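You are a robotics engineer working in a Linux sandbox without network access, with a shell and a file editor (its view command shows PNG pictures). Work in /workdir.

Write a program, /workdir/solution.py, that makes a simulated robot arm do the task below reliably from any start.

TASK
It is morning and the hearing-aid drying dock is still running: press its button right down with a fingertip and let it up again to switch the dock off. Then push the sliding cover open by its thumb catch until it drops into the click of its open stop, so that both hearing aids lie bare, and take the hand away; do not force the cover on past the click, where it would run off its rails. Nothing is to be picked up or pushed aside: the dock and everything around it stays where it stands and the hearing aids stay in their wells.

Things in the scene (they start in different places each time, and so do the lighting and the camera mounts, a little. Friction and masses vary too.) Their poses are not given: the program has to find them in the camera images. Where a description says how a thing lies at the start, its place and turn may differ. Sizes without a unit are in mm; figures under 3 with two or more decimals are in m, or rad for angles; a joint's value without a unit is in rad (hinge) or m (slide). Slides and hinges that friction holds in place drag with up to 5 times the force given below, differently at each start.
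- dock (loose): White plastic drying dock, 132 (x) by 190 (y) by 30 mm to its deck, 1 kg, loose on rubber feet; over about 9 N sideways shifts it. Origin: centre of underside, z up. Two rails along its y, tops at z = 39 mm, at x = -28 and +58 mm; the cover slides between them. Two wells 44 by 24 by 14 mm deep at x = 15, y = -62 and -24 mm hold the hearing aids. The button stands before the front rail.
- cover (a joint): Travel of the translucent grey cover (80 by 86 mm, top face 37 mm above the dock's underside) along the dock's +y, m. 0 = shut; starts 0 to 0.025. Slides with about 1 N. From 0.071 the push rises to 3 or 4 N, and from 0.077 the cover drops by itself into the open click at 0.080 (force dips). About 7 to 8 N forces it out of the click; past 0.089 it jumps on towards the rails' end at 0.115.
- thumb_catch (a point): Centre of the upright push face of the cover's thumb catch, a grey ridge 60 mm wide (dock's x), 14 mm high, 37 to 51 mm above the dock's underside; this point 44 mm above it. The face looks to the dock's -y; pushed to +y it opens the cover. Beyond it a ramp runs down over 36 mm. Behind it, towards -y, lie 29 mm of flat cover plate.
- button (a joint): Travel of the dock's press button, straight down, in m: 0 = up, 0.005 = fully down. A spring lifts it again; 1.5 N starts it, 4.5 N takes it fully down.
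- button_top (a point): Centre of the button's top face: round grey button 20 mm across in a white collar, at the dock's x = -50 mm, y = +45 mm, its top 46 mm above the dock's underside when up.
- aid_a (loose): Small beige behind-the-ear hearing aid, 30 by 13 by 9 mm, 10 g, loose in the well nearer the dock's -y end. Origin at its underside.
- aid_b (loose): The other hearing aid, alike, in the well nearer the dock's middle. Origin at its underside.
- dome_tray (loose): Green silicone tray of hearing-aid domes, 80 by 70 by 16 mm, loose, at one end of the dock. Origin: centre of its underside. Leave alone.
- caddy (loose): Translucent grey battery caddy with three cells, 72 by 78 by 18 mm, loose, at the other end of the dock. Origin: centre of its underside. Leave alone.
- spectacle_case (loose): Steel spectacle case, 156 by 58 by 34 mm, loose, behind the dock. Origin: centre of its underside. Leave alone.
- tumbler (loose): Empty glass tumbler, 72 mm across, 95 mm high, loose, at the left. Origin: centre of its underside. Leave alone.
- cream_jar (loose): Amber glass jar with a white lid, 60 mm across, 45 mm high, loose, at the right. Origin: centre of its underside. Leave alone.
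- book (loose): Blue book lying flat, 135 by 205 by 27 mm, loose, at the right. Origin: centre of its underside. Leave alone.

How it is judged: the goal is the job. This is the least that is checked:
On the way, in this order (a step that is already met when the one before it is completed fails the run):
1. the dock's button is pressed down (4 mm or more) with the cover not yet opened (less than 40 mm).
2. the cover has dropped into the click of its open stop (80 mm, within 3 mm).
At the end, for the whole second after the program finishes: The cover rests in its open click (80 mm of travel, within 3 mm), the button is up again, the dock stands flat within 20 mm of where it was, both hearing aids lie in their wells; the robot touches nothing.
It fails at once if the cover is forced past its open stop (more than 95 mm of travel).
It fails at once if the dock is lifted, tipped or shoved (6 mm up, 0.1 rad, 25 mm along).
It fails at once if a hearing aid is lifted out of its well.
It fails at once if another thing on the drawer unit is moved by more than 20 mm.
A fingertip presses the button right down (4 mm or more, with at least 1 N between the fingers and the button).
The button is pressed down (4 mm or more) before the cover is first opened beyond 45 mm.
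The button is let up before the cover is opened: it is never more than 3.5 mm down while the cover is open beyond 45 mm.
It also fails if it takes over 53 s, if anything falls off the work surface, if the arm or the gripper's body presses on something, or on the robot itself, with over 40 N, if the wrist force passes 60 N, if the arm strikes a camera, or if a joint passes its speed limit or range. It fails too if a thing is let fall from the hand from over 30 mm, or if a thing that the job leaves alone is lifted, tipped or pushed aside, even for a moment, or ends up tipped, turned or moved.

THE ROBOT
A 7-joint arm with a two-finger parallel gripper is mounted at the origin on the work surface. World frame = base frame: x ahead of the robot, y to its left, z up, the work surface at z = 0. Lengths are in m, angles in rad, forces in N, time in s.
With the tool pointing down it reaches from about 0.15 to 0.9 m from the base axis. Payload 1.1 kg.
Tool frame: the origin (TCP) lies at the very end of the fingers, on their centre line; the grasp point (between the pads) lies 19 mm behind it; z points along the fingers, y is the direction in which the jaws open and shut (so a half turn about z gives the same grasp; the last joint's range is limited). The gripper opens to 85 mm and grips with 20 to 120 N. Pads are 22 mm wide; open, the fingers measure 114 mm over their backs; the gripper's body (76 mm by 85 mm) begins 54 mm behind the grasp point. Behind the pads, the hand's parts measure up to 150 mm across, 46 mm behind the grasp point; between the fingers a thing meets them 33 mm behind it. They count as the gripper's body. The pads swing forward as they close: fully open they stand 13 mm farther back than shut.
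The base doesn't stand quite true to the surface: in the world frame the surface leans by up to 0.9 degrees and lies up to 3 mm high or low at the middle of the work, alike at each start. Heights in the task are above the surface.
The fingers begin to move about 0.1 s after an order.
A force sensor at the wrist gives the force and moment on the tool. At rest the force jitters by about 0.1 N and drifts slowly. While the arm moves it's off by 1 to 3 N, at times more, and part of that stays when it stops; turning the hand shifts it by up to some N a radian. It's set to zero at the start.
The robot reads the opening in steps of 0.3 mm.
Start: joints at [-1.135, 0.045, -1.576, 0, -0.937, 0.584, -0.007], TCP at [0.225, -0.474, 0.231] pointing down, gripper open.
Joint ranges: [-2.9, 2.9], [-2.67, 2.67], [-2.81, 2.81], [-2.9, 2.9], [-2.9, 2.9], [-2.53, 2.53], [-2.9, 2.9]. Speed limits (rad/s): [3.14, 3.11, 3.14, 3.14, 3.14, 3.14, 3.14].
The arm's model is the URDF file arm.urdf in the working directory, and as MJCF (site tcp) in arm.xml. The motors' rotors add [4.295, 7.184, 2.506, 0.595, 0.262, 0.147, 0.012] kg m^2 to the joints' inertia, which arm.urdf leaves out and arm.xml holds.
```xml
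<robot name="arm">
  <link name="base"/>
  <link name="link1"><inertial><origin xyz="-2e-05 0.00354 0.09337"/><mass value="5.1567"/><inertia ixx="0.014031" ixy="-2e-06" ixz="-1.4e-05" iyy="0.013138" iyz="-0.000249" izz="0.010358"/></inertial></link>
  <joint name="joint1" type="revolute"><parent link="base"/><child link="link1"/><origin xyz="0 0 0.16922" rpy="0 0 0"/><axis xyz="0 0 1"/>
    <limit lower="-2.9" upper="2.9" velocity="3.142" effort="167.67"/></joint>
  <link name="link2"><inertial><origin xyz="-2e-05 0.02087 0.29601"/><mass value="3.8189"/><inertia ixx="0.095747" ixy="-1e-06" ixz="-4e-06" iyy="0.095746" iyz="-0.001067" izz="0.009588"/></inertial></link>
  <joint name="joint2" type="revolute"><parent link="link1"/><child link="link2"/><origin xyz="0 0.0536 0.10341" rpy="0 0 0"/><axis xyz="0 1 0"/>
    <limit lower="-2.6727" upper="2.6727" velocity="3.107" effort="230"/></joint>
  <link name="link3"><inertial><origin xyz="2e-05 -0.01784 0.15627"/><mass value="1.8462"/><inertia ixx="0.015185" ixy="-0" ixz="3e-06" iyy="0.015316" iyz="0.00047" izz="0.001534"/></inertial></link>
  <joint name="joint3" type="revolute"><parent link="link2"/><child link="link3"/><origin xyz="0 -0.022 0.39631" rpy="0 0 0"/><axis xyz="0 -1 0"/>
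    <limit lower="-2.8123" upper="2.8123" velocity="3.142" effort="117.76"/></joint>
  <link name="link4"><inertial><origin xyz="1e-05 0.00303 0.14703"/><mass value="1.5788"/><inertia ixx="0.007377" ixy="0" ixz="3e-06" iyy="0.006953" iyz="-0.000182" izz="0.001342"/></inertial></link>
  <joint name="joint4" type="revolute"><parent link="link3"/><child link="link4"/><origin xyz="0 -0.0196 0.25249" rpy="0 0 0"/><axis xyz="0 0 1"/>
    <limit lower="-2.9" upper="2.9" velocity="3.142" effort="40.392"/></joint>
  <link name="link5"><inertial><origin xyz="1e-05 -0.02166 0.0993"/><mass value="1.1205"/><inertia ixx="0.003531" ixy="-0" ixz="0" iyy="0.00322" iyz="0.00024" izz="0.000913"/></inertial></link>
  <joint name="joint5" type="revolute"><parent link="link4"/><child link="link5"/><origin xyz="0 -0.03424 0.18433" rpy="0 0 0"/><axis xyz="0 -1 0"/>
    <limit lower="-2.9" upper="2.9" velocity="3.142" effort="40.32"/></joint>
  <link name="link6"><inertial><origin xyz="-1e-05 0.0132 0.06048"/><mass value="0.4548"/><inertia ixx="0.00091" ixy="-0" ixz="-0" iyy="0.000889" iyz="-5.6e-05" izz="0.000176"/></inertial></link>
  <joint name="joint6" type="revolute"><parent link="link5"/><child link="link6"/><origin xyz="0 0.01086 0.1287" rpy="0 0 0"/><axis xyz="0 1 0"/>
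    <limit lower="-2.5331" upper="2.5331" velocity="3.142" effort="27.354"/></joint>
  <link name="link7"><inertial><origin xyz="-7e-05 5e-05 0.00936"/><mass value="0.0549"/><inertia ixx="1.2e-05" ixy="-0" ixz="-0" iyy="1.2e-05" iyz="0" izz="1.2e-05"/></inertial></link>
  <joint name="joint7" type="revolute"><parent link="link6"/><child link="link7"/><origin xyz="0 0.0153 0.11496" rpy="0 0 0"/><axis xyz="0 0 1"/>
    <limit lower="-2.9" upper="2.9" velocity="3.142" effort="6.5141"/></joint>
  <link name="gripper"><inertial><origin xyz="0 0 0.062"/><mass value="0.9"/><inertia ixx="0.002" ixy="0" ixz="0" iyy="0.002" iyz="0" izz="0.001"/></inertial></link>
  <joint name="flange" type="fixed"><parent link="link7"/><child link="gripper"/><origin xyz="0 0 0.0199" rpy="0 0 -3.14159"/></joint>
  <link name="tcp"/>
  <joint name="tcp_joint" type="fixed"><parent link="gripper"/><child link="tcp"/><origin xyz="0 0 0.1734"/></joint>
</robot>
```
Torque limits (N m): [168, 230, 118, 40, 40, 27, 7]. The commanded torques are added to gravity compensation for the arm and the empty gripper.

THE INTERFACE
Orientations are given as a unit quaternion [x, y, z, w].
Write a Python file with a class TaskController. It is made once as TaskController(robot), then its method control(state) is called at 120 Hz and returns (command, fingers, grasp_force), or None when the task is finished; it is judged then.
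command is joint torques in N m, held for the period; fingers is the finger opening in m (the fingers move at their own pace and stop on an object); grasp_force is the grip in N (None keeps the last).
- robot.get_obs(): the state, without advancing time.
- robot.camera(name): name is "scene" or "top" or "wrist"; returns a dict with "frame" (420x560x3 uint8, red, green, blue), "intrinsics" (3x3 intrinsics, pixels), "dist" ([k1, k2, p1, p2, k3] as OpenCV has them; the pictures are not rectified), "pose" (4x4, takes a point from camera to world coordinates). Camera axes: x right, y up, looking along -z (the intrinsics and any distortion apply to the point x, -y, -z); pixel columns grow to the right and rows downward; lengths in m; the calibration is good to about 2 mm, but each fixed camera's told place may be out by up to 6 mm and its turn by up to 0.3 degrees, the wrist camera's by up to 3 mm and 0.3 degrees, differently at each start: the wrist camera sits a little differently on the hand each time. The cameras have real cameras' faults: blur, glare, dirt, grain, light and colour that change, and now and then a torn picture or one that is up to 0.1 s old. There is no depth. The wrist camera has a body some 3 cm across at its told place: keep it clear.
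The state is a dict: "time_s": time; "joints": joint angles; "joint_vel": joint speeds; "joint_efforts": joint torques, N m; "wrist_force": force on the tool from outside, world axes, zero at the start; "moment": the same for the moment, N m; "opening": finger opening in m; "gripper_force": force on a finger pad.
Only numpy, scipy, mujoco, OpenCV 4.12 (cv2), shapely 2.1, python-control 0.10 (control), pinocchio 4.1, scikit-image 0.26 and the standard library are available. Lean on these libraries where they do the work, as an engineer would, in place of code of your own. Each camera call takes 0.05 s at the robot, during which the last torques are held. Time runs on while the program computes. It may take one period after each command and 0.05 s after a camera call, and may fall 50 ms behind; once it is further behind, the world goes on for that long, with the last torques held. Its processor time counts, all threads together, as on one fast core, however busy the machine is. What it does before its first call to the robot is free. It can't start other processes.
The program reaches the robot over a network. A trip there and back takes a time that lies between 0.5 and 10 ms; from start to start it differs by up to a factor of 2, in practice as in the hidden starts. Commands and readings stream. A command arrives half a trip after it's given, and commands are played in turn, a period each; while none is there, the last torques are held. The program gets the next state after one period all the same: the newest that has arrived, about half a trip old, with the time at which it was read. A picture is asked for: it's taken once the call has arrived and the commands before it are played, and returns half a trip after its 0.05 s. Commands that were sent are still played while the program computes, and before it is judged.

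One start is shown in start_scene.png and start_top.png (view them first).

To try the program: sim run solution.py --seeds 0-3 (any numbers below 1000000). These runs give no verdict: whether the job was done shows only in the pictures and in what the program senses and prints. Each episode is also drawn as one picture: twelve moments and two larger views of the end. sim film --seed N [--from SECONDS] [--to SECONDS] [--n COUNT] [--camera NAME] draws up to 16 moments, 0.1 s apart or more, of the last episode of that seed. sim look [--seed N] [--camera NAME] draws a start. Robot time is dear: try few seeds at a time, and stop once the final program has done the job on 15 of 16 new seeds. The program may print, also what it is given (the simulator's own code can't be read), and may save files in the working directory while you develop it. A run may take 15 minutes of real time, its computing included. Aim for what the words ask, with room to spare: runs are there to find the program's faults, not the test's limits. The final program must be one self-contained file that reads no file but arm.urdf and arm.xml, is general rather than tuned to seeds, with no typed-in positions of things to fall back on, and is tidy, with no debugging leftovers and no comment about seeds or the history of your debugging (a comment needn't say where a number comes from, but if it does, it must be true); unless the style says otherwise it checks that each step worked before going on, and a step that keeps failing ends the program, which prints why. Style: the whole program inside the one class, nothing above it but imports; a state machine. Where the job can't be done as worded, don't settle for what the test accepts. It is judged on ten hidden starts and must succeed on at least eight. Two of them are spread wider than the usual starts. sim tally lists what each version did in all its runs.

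View /workdir/start_scene.png

View /workdir/start_top.png

```bash
cd /workdir; ls -la; cat arm.xml; sim --help; sim run --help; sim look --help; nproc
```

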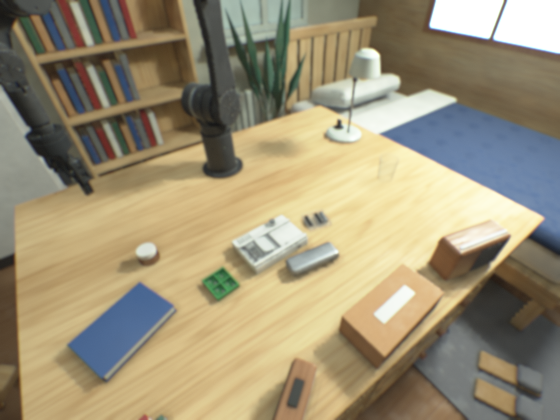

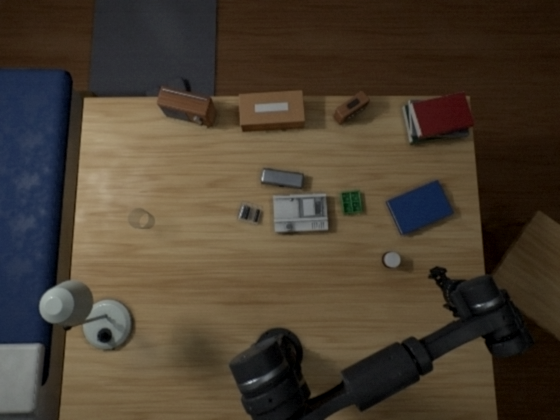

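```text
total 548
drwxr-xr-x  3 agent agent   4096 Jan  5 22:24 .
drwxr-xr-x 23 root  root    4096 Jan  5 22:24 ..
-rw-r--r--  1 agent agent   3468 Jan  1  1970 arm.urdf
-rw-r--r--  1 agent agent   2405 Jan  1  1970 arm.xml
drwxr-xr-x  2 agent agent   4096 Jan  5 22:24 pics
-rw-r--r--  1 agent agent 277803 Jan  1  1970 start_scene.png
-rw-r--r--  1 agent agent 259560 Jan  1  1970 start_top.png
<mujoco model="arm">
  <compiler angle="radian" eulerseq="XYZ"/>
  <worldbody>
    <body name="link1" pos="0 0 0.16922" euler="0 0 0">
      <joint name="joint1" axis="0 0 1" range="-2.9 2.9" armature="4.3"/>
      <inertial pos="-2e-05 0.00354 0.09337" mass="5.1567" fullinertia="0.014031 0.013138 0.010358 -2e-06 -1.4e-05 -0.000249"/>
      <body name="link2" pos="0 0.0536 0.10341" euler="0 0 0">
        <joint name="joint2" axis="0 1 0" range="-2.6727 2.6727" armature="7.18"/>
        <inertial pos="-2e-05 0.02087 0.29601" mass="3.8189" fullinertia="0.095747 0.095746 0.009588 -1e-06 -4e-06 -0.001067"/>
        <body name="link3" pos="0 -0.022 0.39631" euler="0 0 0">
          <joint name="joint3" axis="0 -1 0" range="-2.8123 2.8123" armature="2.51"/>
          <inertial pos="2e-05 -0.01784 0.15627" mass="1.8462" fullinertia="0.015185 0.015316 0.001534 -0 3e-06 0.00047"/>
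          <body name="link4" pos="0 -0.0196 0.25249" euler="0 0 0">
            <joint name="joint4" axis="0 0 1" range="-2.9 2.9" armature="0.595"/>
            <inertial pos="1e-05 0.00303 0.14703" mass="1.5788" fullinertia="0.007377 0.006953 0.001342 0 3e-06 -0.000182"/>
            <body name="link5" pos="0 -0.03424 0.18433" euler="0 0 0">
              <joint name="joint5" axis="0 -1 0" range="-2.9 2.9" armature="0.262"/>
              <inertial pos="1e-05 -0.02166 0.0993" mass="1.1205" fullinertia="0.003531 0.00322 0.000913 -0 0 0.00024"/>
              <body name="link6" pos="0 0.01086 0.1287" euler="0 0 0">
                <joint name="joint6" axis="0 1 0" range="-2.5331 2.5331" armature="0.147"/>
                <inertial pos="-1e-05 0.0132 0.06048" mass="0.4548" fullinertia="0.00091 0.000889 0.000176 -0 -0 -5.6e-05"/>
                <body name="link7" pos="0 0.0153 0.11496" euler="0 0 0">
                  <joint name="joint7" axis="0 0 1" range="-2.9 2.9" armature="0.0121"/>
                  <inertial pos="-7e-05 5e-05 0.00936" mass="0.0549" fullinertia="1.2e-05 1.2e-05 1.2e-05 -0 -0 0"/>
                  <body name="gripper" pos="0 0 0.0199" euler="0 0 -3.14159">
                    <inertial pos="0 0 0.062" mass="0.9" diaginertia="0.002 0.002 0.001"/>
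                    <site name="tcp" pos="0 0 0.1734"/>
                  </body>
                </body>
              </body>
            </body>
          </body>
        </body>
      </body>
    </body>
  </worldbody>
</mujoco>usage: sim [-h] {run,look,film,tally} ...

positional arguments:
  {run,look,film,tally}

options:
  -h, --help            show this help message and exit
usage: sim run [-h] [--seeds SEEDS] [--film] program

positional arguments:
  program

options:
  -h, --help     show this help message and exit
  --seeds SEEDS
  --film
usage: sim look [-h] [--seed SEED] [--camera CAMERA]

options:
  -h, --help       show this help message and exit
  --seed SEED
  --camera CAMERA
4
```

```bash
cd /workdir; for s in 1 2 3 4 5 6; do sim look --seed $s --camera top; done; sim look --seed 1 --camera wrist; ls pics; sim tally
```

```text
picture: /workdir/pics/look_1.png
picture: /workdir/pics/look_2.png
picture: /workdir/pics/look_3.png
picture: /workdir/pics/look_4.png
picture: /workdir/pics/look_5.png
picture: /workdir/pics/look_6.png
picture: /workdir/pics/look_7.png
look_1.png
look_2.png
look_3.png
look_4.png
look_5.png
look_6.png
look_7.png
no runs yet
```

```bash
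cd /workdir; python -c "
import cv2,numpy as np
im=[cv2.imread(f'pics/look_{i}.png') for i in range(1,8)]
print([i.shape for i in im])
im=[cv2.resize(i,(560,420)) for i in im]
im+=[im[0]*0]*2
cv2.imwrite('m.png',np.vstack([np.hstack(im[i:i+3]) for i in (0,3,6)]))"
```

View /workdir/m.png

```text
[(420, 560, 3), (420, 560, 3), (420, 560, 3), (420, 560, 3), (420, 560, 3), (420, 560, 3), (420, 560, 3)]
```

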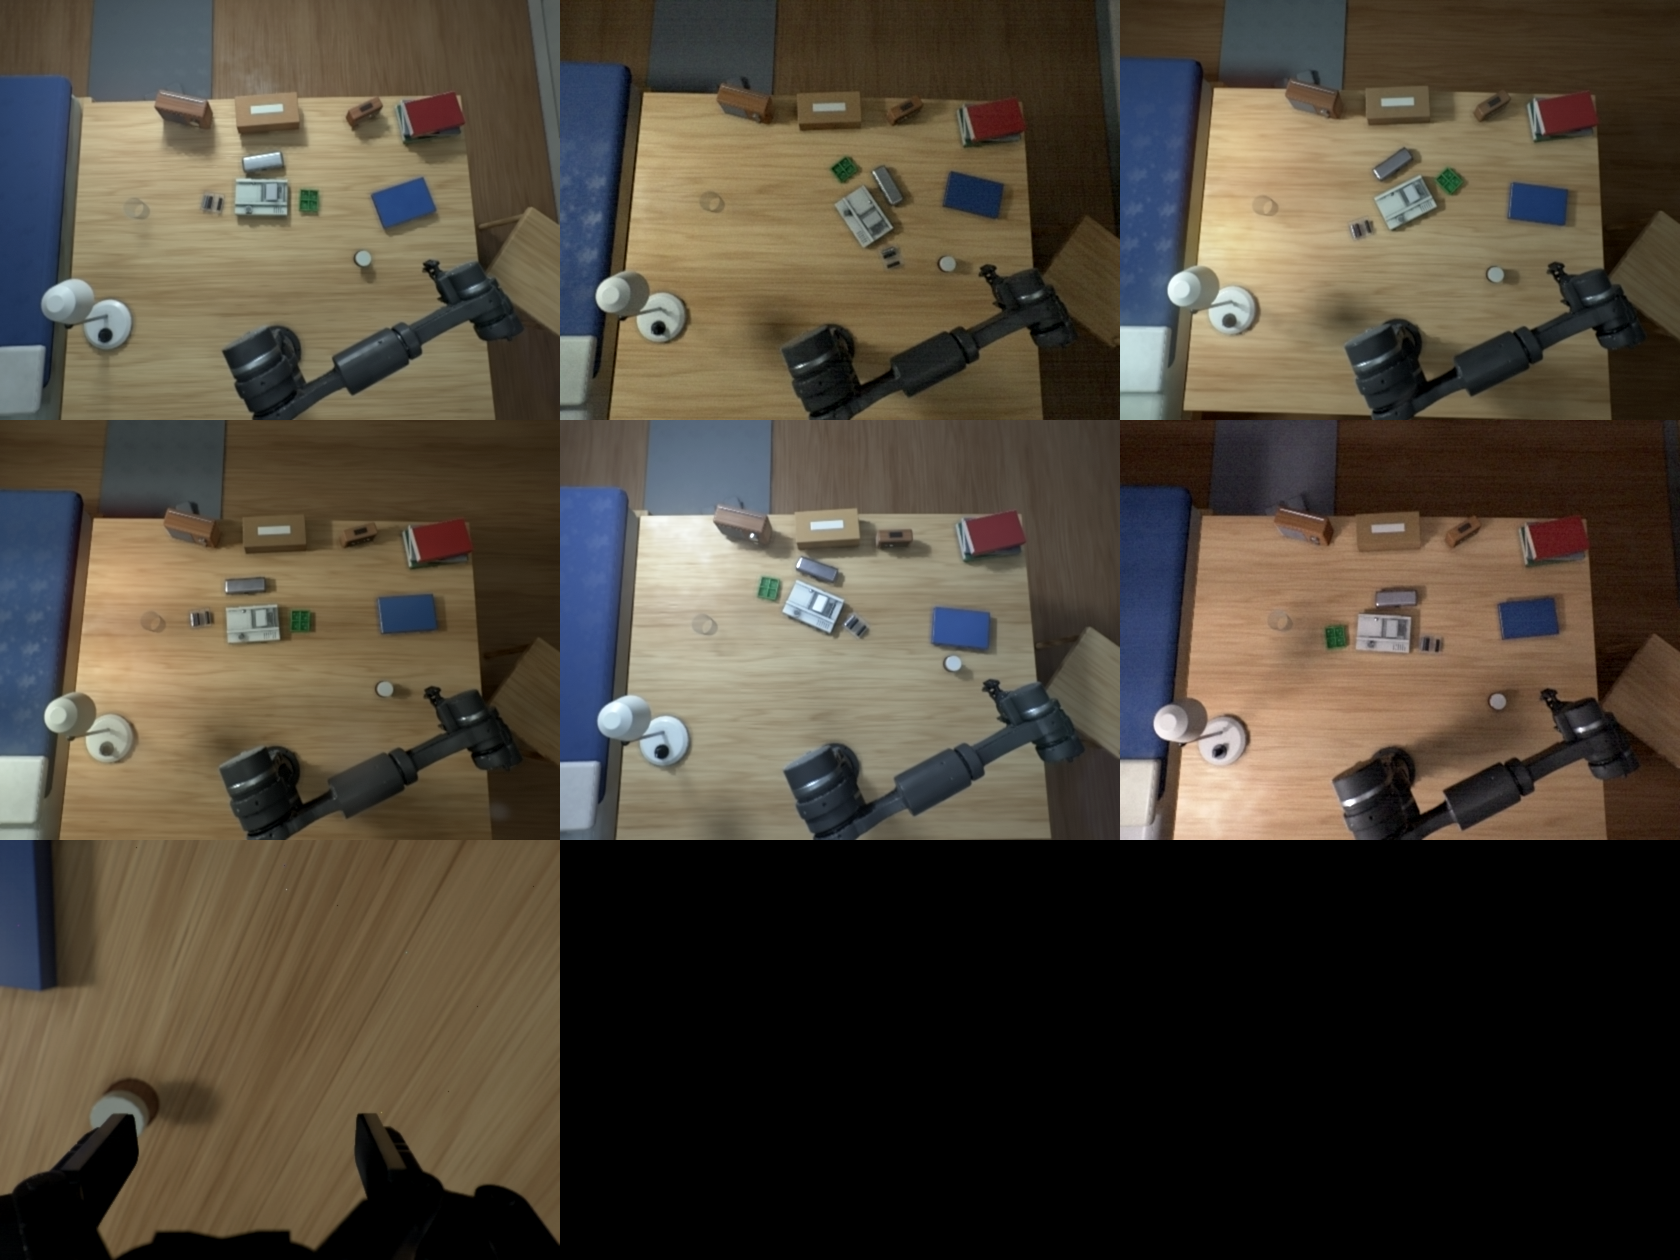

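```bash
cd /workdir; mkdir -p data; cat > probe.py <<'E'
import numpy as np, pickle, time
class TaskController:
    def __init__(s, robot):
        np.set_printoptions(precision=4, suppress=True)
        d={n:robot.camera(n) for n in ("top","scene","wrist")}
        d['obs']=robot.get_obs()
        print(d['obs'])
        for n in ("top","scene","wrist"):
            print(n,{k:v for k,v in d[n].items() if k!='frame'})
        pickle.dump(d,open('/workdir/data/probe.pkl','wb'))
    def control(s,st): return None
E
sim run probe.py --seeds 2; ls data pics
python -c "
import mujoco,pickle,numpy as np
np.set_printoptions(precision=4, suppress=True)
d=pickle.load(open('data/probe.pkl','rb'))
m=mujoco.MjModel.from_xml_path('arm.xml');D=mujoco.MjData(m);D.qpos[:]=d['obs']['joints'];mujoco.mj_forward(m,D)
T=np.eye(4);T[:3,:3]=D.site_xmat[0].reshape(3,3);T[:3,3]=D.site_xpos[0];print(T);print(np.linalg.inv(T)@d['wrist']['pose'])"
```

```text
seed 2: ran (1.45 s)
  peaks (forces smoothed over 0.04 s; joint_speed as a share of its limit): {'wrist_N': 0.06, 'joint_speed': 0.0}
  printed:
    {'time_s': 0.15, 'joints': array([-1.1355,  0.0452, -1.5765,  0.0001, -0.9369,  0.5844, -0.0075]), 'joint_vel': array([-0.0006, -0.    , -0.0023,  0.0006,  0.0004, -0.0001,  0.0021]), 'joint_efforts': array([ -0.1117, -22.8877,  21.4351,  -0.7126,   1.5883,   0.0023,
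            -0.0024]), 'wrist_force': array([-0.064 ,  0.0114, -0.0374]), 'moment': array([ 0.0026,  0.0023, -0.0025]), 'gripper_force': 0.0, 'opening': 0.08549999999999999}
    top {'intrinsics': array([[383.5533,   0.    , 279.5   ],
           [  0.    , 383.5533, 209.5   ],
           [  0.    ,   0.    ,   1.    ]]), 'dist': array([-0.05,  0.06,  0.  ,  0.  ,  0.  ]), 'pose': array([[ 0.0144,  0.9863, -0.1643,  0.269 ],
           [-0.9997,  0.0173,  0.0166, -0.0015],
           [ 0.0192,  0.164 ,  0.9863,  1.4136],
           [ 0.    ,  0.    ,  0.    ,  1.    ]])}
    scene {'intrinsics': array([[292.25,   0.  , 289.25],
           [  0.  , 292.25, 217.  ],
           [  0.  ,   0.  ,   1.  ]]), 'dist': array([-0.0295,  0.    ,  0.    ,  0.    ,  0.    ]), 'pose': array([[ 0.5443, -0.583 ,  0.6032,  1.0413],
           [ 0.8388,  0.3875, -0.3824, -0.3734],
           [-0.0109,  0.7141,  0.6999,  0.6828],
           [ 0.    ,  0.    ,  0.    ,  1.    ]])}
    wrist {'intrinsics': array([[370.0667,   0.    , 279.15  ],
           [  0.    , 370.0667, 204.1333],
           [  0.    ,   0.    ,   1.    ]]), 'dist': array([0.0232, 0.    , 0.    , 0.    , 0.    ]), 'pose': array([[-0.9041,  0.4082,  0.1267,  0.2475],
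           [-0.4274, -0.8635, -0.2676, -0.5457],
           [ 0.0002, -0.2961,  0.9551,  0.3727],
           [ 0.    ,  0.    ,  0.    ,  1.    ]])}
1 run
data:
probe.pkl

pics:
look_1.png
look_2.png
look_3.png
look_4.png
look_5.png
look_6.png
look_7.png
[[ 0.4285 -0.9036 -0.0006  0.2248]
 [-0.9036 -0.4285  0.0014 -0.474 ]
 [-0.0015 -0.0001 -1.      0.2306]
 [ 0.      0.      0.      1.    ]]
[[-0.0012  0.9556  0.2947  0.0743]
 [ 1.      0.0012  0.0001  0.0102]
 [-0.0003  0.2947 -0.9556 -0.1422]
 [ 0.      0.      0.      1.    ]]
```

```bash
cd /workdir; cat > coarse.py <<'E'
import cv2,numpy as np,pickle,time
def project(shot,P):
    T=shot['pose'];c=(P.reshape(-1,3)-T[:3,3])@T[:3,:3]
    x=c[:,0]/-c[:,2];y=c[:,1]/c[:,2]
    k1,k2,p1,p2,k3=shot['dist'];r=x*x+y*y;g=1+r*(k1+r*(k2+r*k3))
    K=shot['intrinsics']
    return np.stack([K[0,0]*x*g+K[0,2],K[1,1]*y*g+K[1,2]],-1).reshape(P.shape[:-1]+(2,))
def coarse(shot):
    s=0.005
    xs=np.arange(0.1,0.95,s);ys=np.arange(-0.55,0.55,s)
    X,Y=np.meshgrid(xs,ys)
    uv=project(shot,np.stack([X,Y,0*X+0.03],-1)).astype('f4')
    im=cv2.remap(shot['frame'],uv,None,cv2.INTER_LINEAR).astype('f4')+4
    L=np.log(im)
    blue=L[...,2]-L[...,0]; blue-=np.median(blue)
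    lum=L[...,1]-np.median(L[...,1])
    m=np.clip(blue/0.3,0,1)*np.clip((1.1-blue)/0.2,0,1)*np.clip((lum+0.9)/0.4,0,1)
    g=np.arange(-28,29)*s;U,V=np.meshgrid(g,g);res=[]
    for a in np.radians(np.arange(-90,90,5)):
        x=U*np.cos(a)+V*np.sin(a);y=-U*np.sin(a)+V*np.cos(a)
        d=np.maximum(abs(x)-.066,abs(y)-.095)
        i=d<0;o=(d>.004)&(d<.02)
        k=(i/i.sum()-o/o.sum()).astype('f4')
        r=cv2.filter2D(m,-1,k,borderType=cv2.BORDER_CONSTANT)
        res.append(r)
    res=np.array(res);a,iy,ix=np.unravel_index(res.argmax(),res.shape)
    b=res.max(0);far=np.hypot(X-xs[ix],Y-ys[iy])>0.12
    return (xs[ix],ys[iy],np.radians(-90+5*a),res.max(),b[far].max()),m,im
if __name__=='__main__':
    d=pickle.load(open('data/probe.pkl','rb'))['top'];o=[]
    for f in [f'pics/look_{i}.png' for i in range(1,7)]+['start_top.png']:
        d['frame']=cv2.imread(f)[...,::-1].copy();t=time.time()
        r,m,im=coarse(d);print(np.round(r,3),time.time()-t);o.append(np.vstack([np.dstack([m*255]*3),im[...,::-1]]))
    cv2.imwrite('m.png',np.hstack(o))
E
python coarse.py
```

View /workdir/m.png

```text
[0.55  0.045 0.087 0.753 0.372] 0.08114171028137207
[ 0.48  -0.11  -0.96   0.839  0.358] 0.0620119571685791
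[ 0.53  -0.045  0.524  0.824  0.367] 0.06178689002990723
[0.52  0.075 0.087 0.86  0.405] 0.06067371368408203
[ 0.585  0.075 -0.349  0.727  0.359] 0.05979752540588379
[ 0.49   0.035 -0.087  0.75   0.36 ] 0.060714006423950195
[ 0.49  -0.1    0.087  0.733  0.335] 0.06431245803833008
[ WARN:0@0.511] global loadsave.cpp:1063 imwrite_ Unsupported depth image for selected encoder is fallbacked to CV_8U.
```

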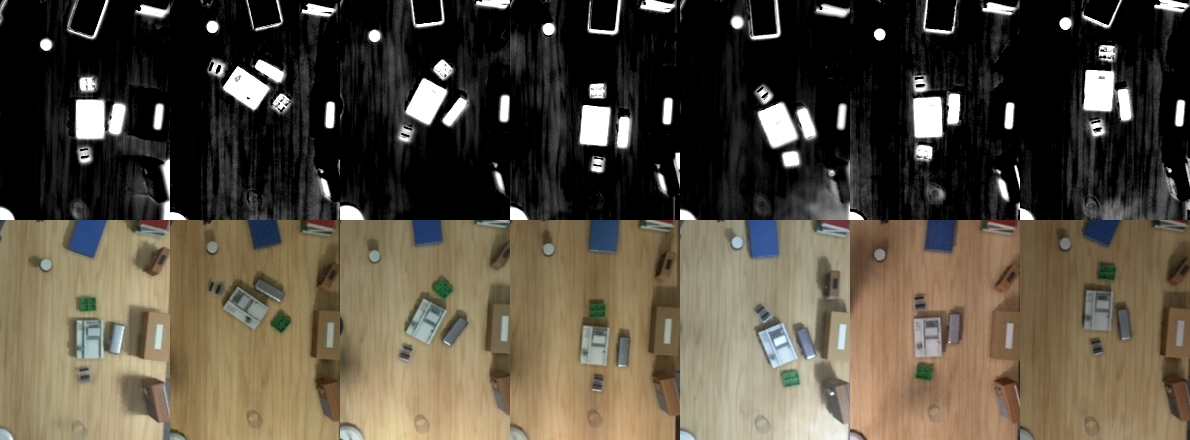

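```bash
cd /workdir; cat > probe.py <<'E'
import numpy as np, pickle, time, mujoco, cv2, sys, glob
from scipy.spatial.transform import Rotation as Rot
E
sed -n '2,/^if __name/p' coarse.py | head -n -1 >> probe.py
cat >> probe.py <<'E'
class TaskController:
    def __init__(s, robot):
        s.m=mujoco.MjModel.from_xml_path('arm.xml');s.d=mujoco.MjData(s.m)
        s.robot=robot;s.g=s.run();s.log=[];s.shots=[];s.I=np.zeros(7);s.q=None;s.v=np.zeros(7)
    def fk(s,q):
        s.d.qpos[:]=q;mujoco.mj_kinematics(s.m,s.d);mujoco.mj_comPos(s.m,s.d)
        J=np.zeros((6,7));mujoco.mj_jacSite(s.m,s.d,J[:3],J[3:],0)
        return s.d.site_xpos[0].copy(),s.d.site_xmat[0].reshape(3,3).copy(),J
    def move(s,goal,T):
        a=s.x.copy();n=int(T*120)
        for i in range(1,n+1):
            u=i/n;s.x=a+(np.array(goal)-a)*u**3*(10-15*u+6*u*u);yield
    def run(s):
        top=s.robot.camera('top');s.shots.append(top)
        (x,y,a,_,_),_,_=coarse(top);s.c=(x,y,a);print(s.c)
        yield
        for k,da in enumerate((-np.pi/2,0,np.pi/2)):
            b=a+da
            yield from s.move([x-0.02*np.cos(b),y-0.02*np.sin(b),0.18,b],2.5 if k==0 else 1.6)
            yield from s.move(s.x,0.6)
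            sh=s.robot.camera('wrist');sh['q']=s.st['joints'];s.shots.append(sh)
            yield from s.move(s.x,0.1)
        yield from s.move(s.x+[-.08*np.sin(a),.08*np.cos(a),0,0],3)
    def control(s,st):
        s.st=st;q=st['joints'];qd=st['joint_vel'];dt=1/120
        if s.q is None:
            s.q=q.copy();p,R,_=s.fk(q);s.x=np.r_[p,np.arctan2(R[1,0],R[0,0])];s.q0=q.copy()
        try: next(s.g)
        except StopIteration:
            pickle.dump((s.c,s.shots,s.log),open('/workdir/data/p_%d_%d.pkl'%(s.c[0]*1000,s.c[1]*1000),'wb'));return None
        c,sn=np.cos(s.x[3]),np.sin(s.x[3]);Rd=np.array([[c,sn,0],[sn,-c,0],[0,0,-1]])
        p,R,J=s.fk(s.q);e=np.r_[s.x[:3]-p,Rot.from_matrix(Rd@R.T).as_rotvec()]
        J[:,3]=0
        dq=np.linalg.lstsq(J,e,rcond=None)[0];v=dq/dt;acc=np.clip((v-s.v)/dt,-8,8);s.v=v;s.q=s.q+dq
        s.d.qpos[:]=q;s.d.qvel[:]=v;s.m.opt.gravity[:]=0;mujoco.mj_forward(s.m,s.d)
        e=s.q-q;w=22;s.I+=e*dt
        tau=np.zeros(7);mujoco.mj_mulM(s.m,s.d,tau,acc+w*w*e+1.6*w*(v-qd)+w*w*5*s.I);tau+=s.d.qfrc_bias
        s.log.append(dict(st,tau=tau,qr=s.q.copy(),vr=v,acc=acc,x=s.x.copy(),p=s.d.site_xpos[0].copy()))
        return tau,0.0,40
E
sim run probe.py --seeds 2-3; ls data pics
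```

```text
seed 2: stopped at 0.05 s: the program stopped with an error, or used up its computing time (0.05 s)
  peaks (forces smoothed over 0.04 s; joint_speed as a share of its limit): {'wrist_N': 0.05, 'joint_speed': 0.0}
  printed:
    Traceback (most recent call last):
    ValueError: expected 7 finite numbers
    (np.float64(0.4800000000000003), np.float64(-0.10999999999999965), np.float64(-0.9599310885968813))
seed 3: stopped at 0.05 s: the program stopped with an error, or used up its computing time (0.05 s)
  peaks (forces smoothed over 0.04 s; joint_speed as a share of its limit): {'wrist_N': 0.05, 'joint_speed': 0.0}
  printed:
    Traceback (most recent call last):
    ValueError: expected 7 finite numbers
    (np.float64(0.5050000000000003), np.float64(-0.019999999999999574), np.float64(0.5235987755982988))
2 run
data:
probe.pkl

pics:
look_1.png
look_2.png
look_3.png
look_4.png
look_5.png
look_6.png
look_7.png
```

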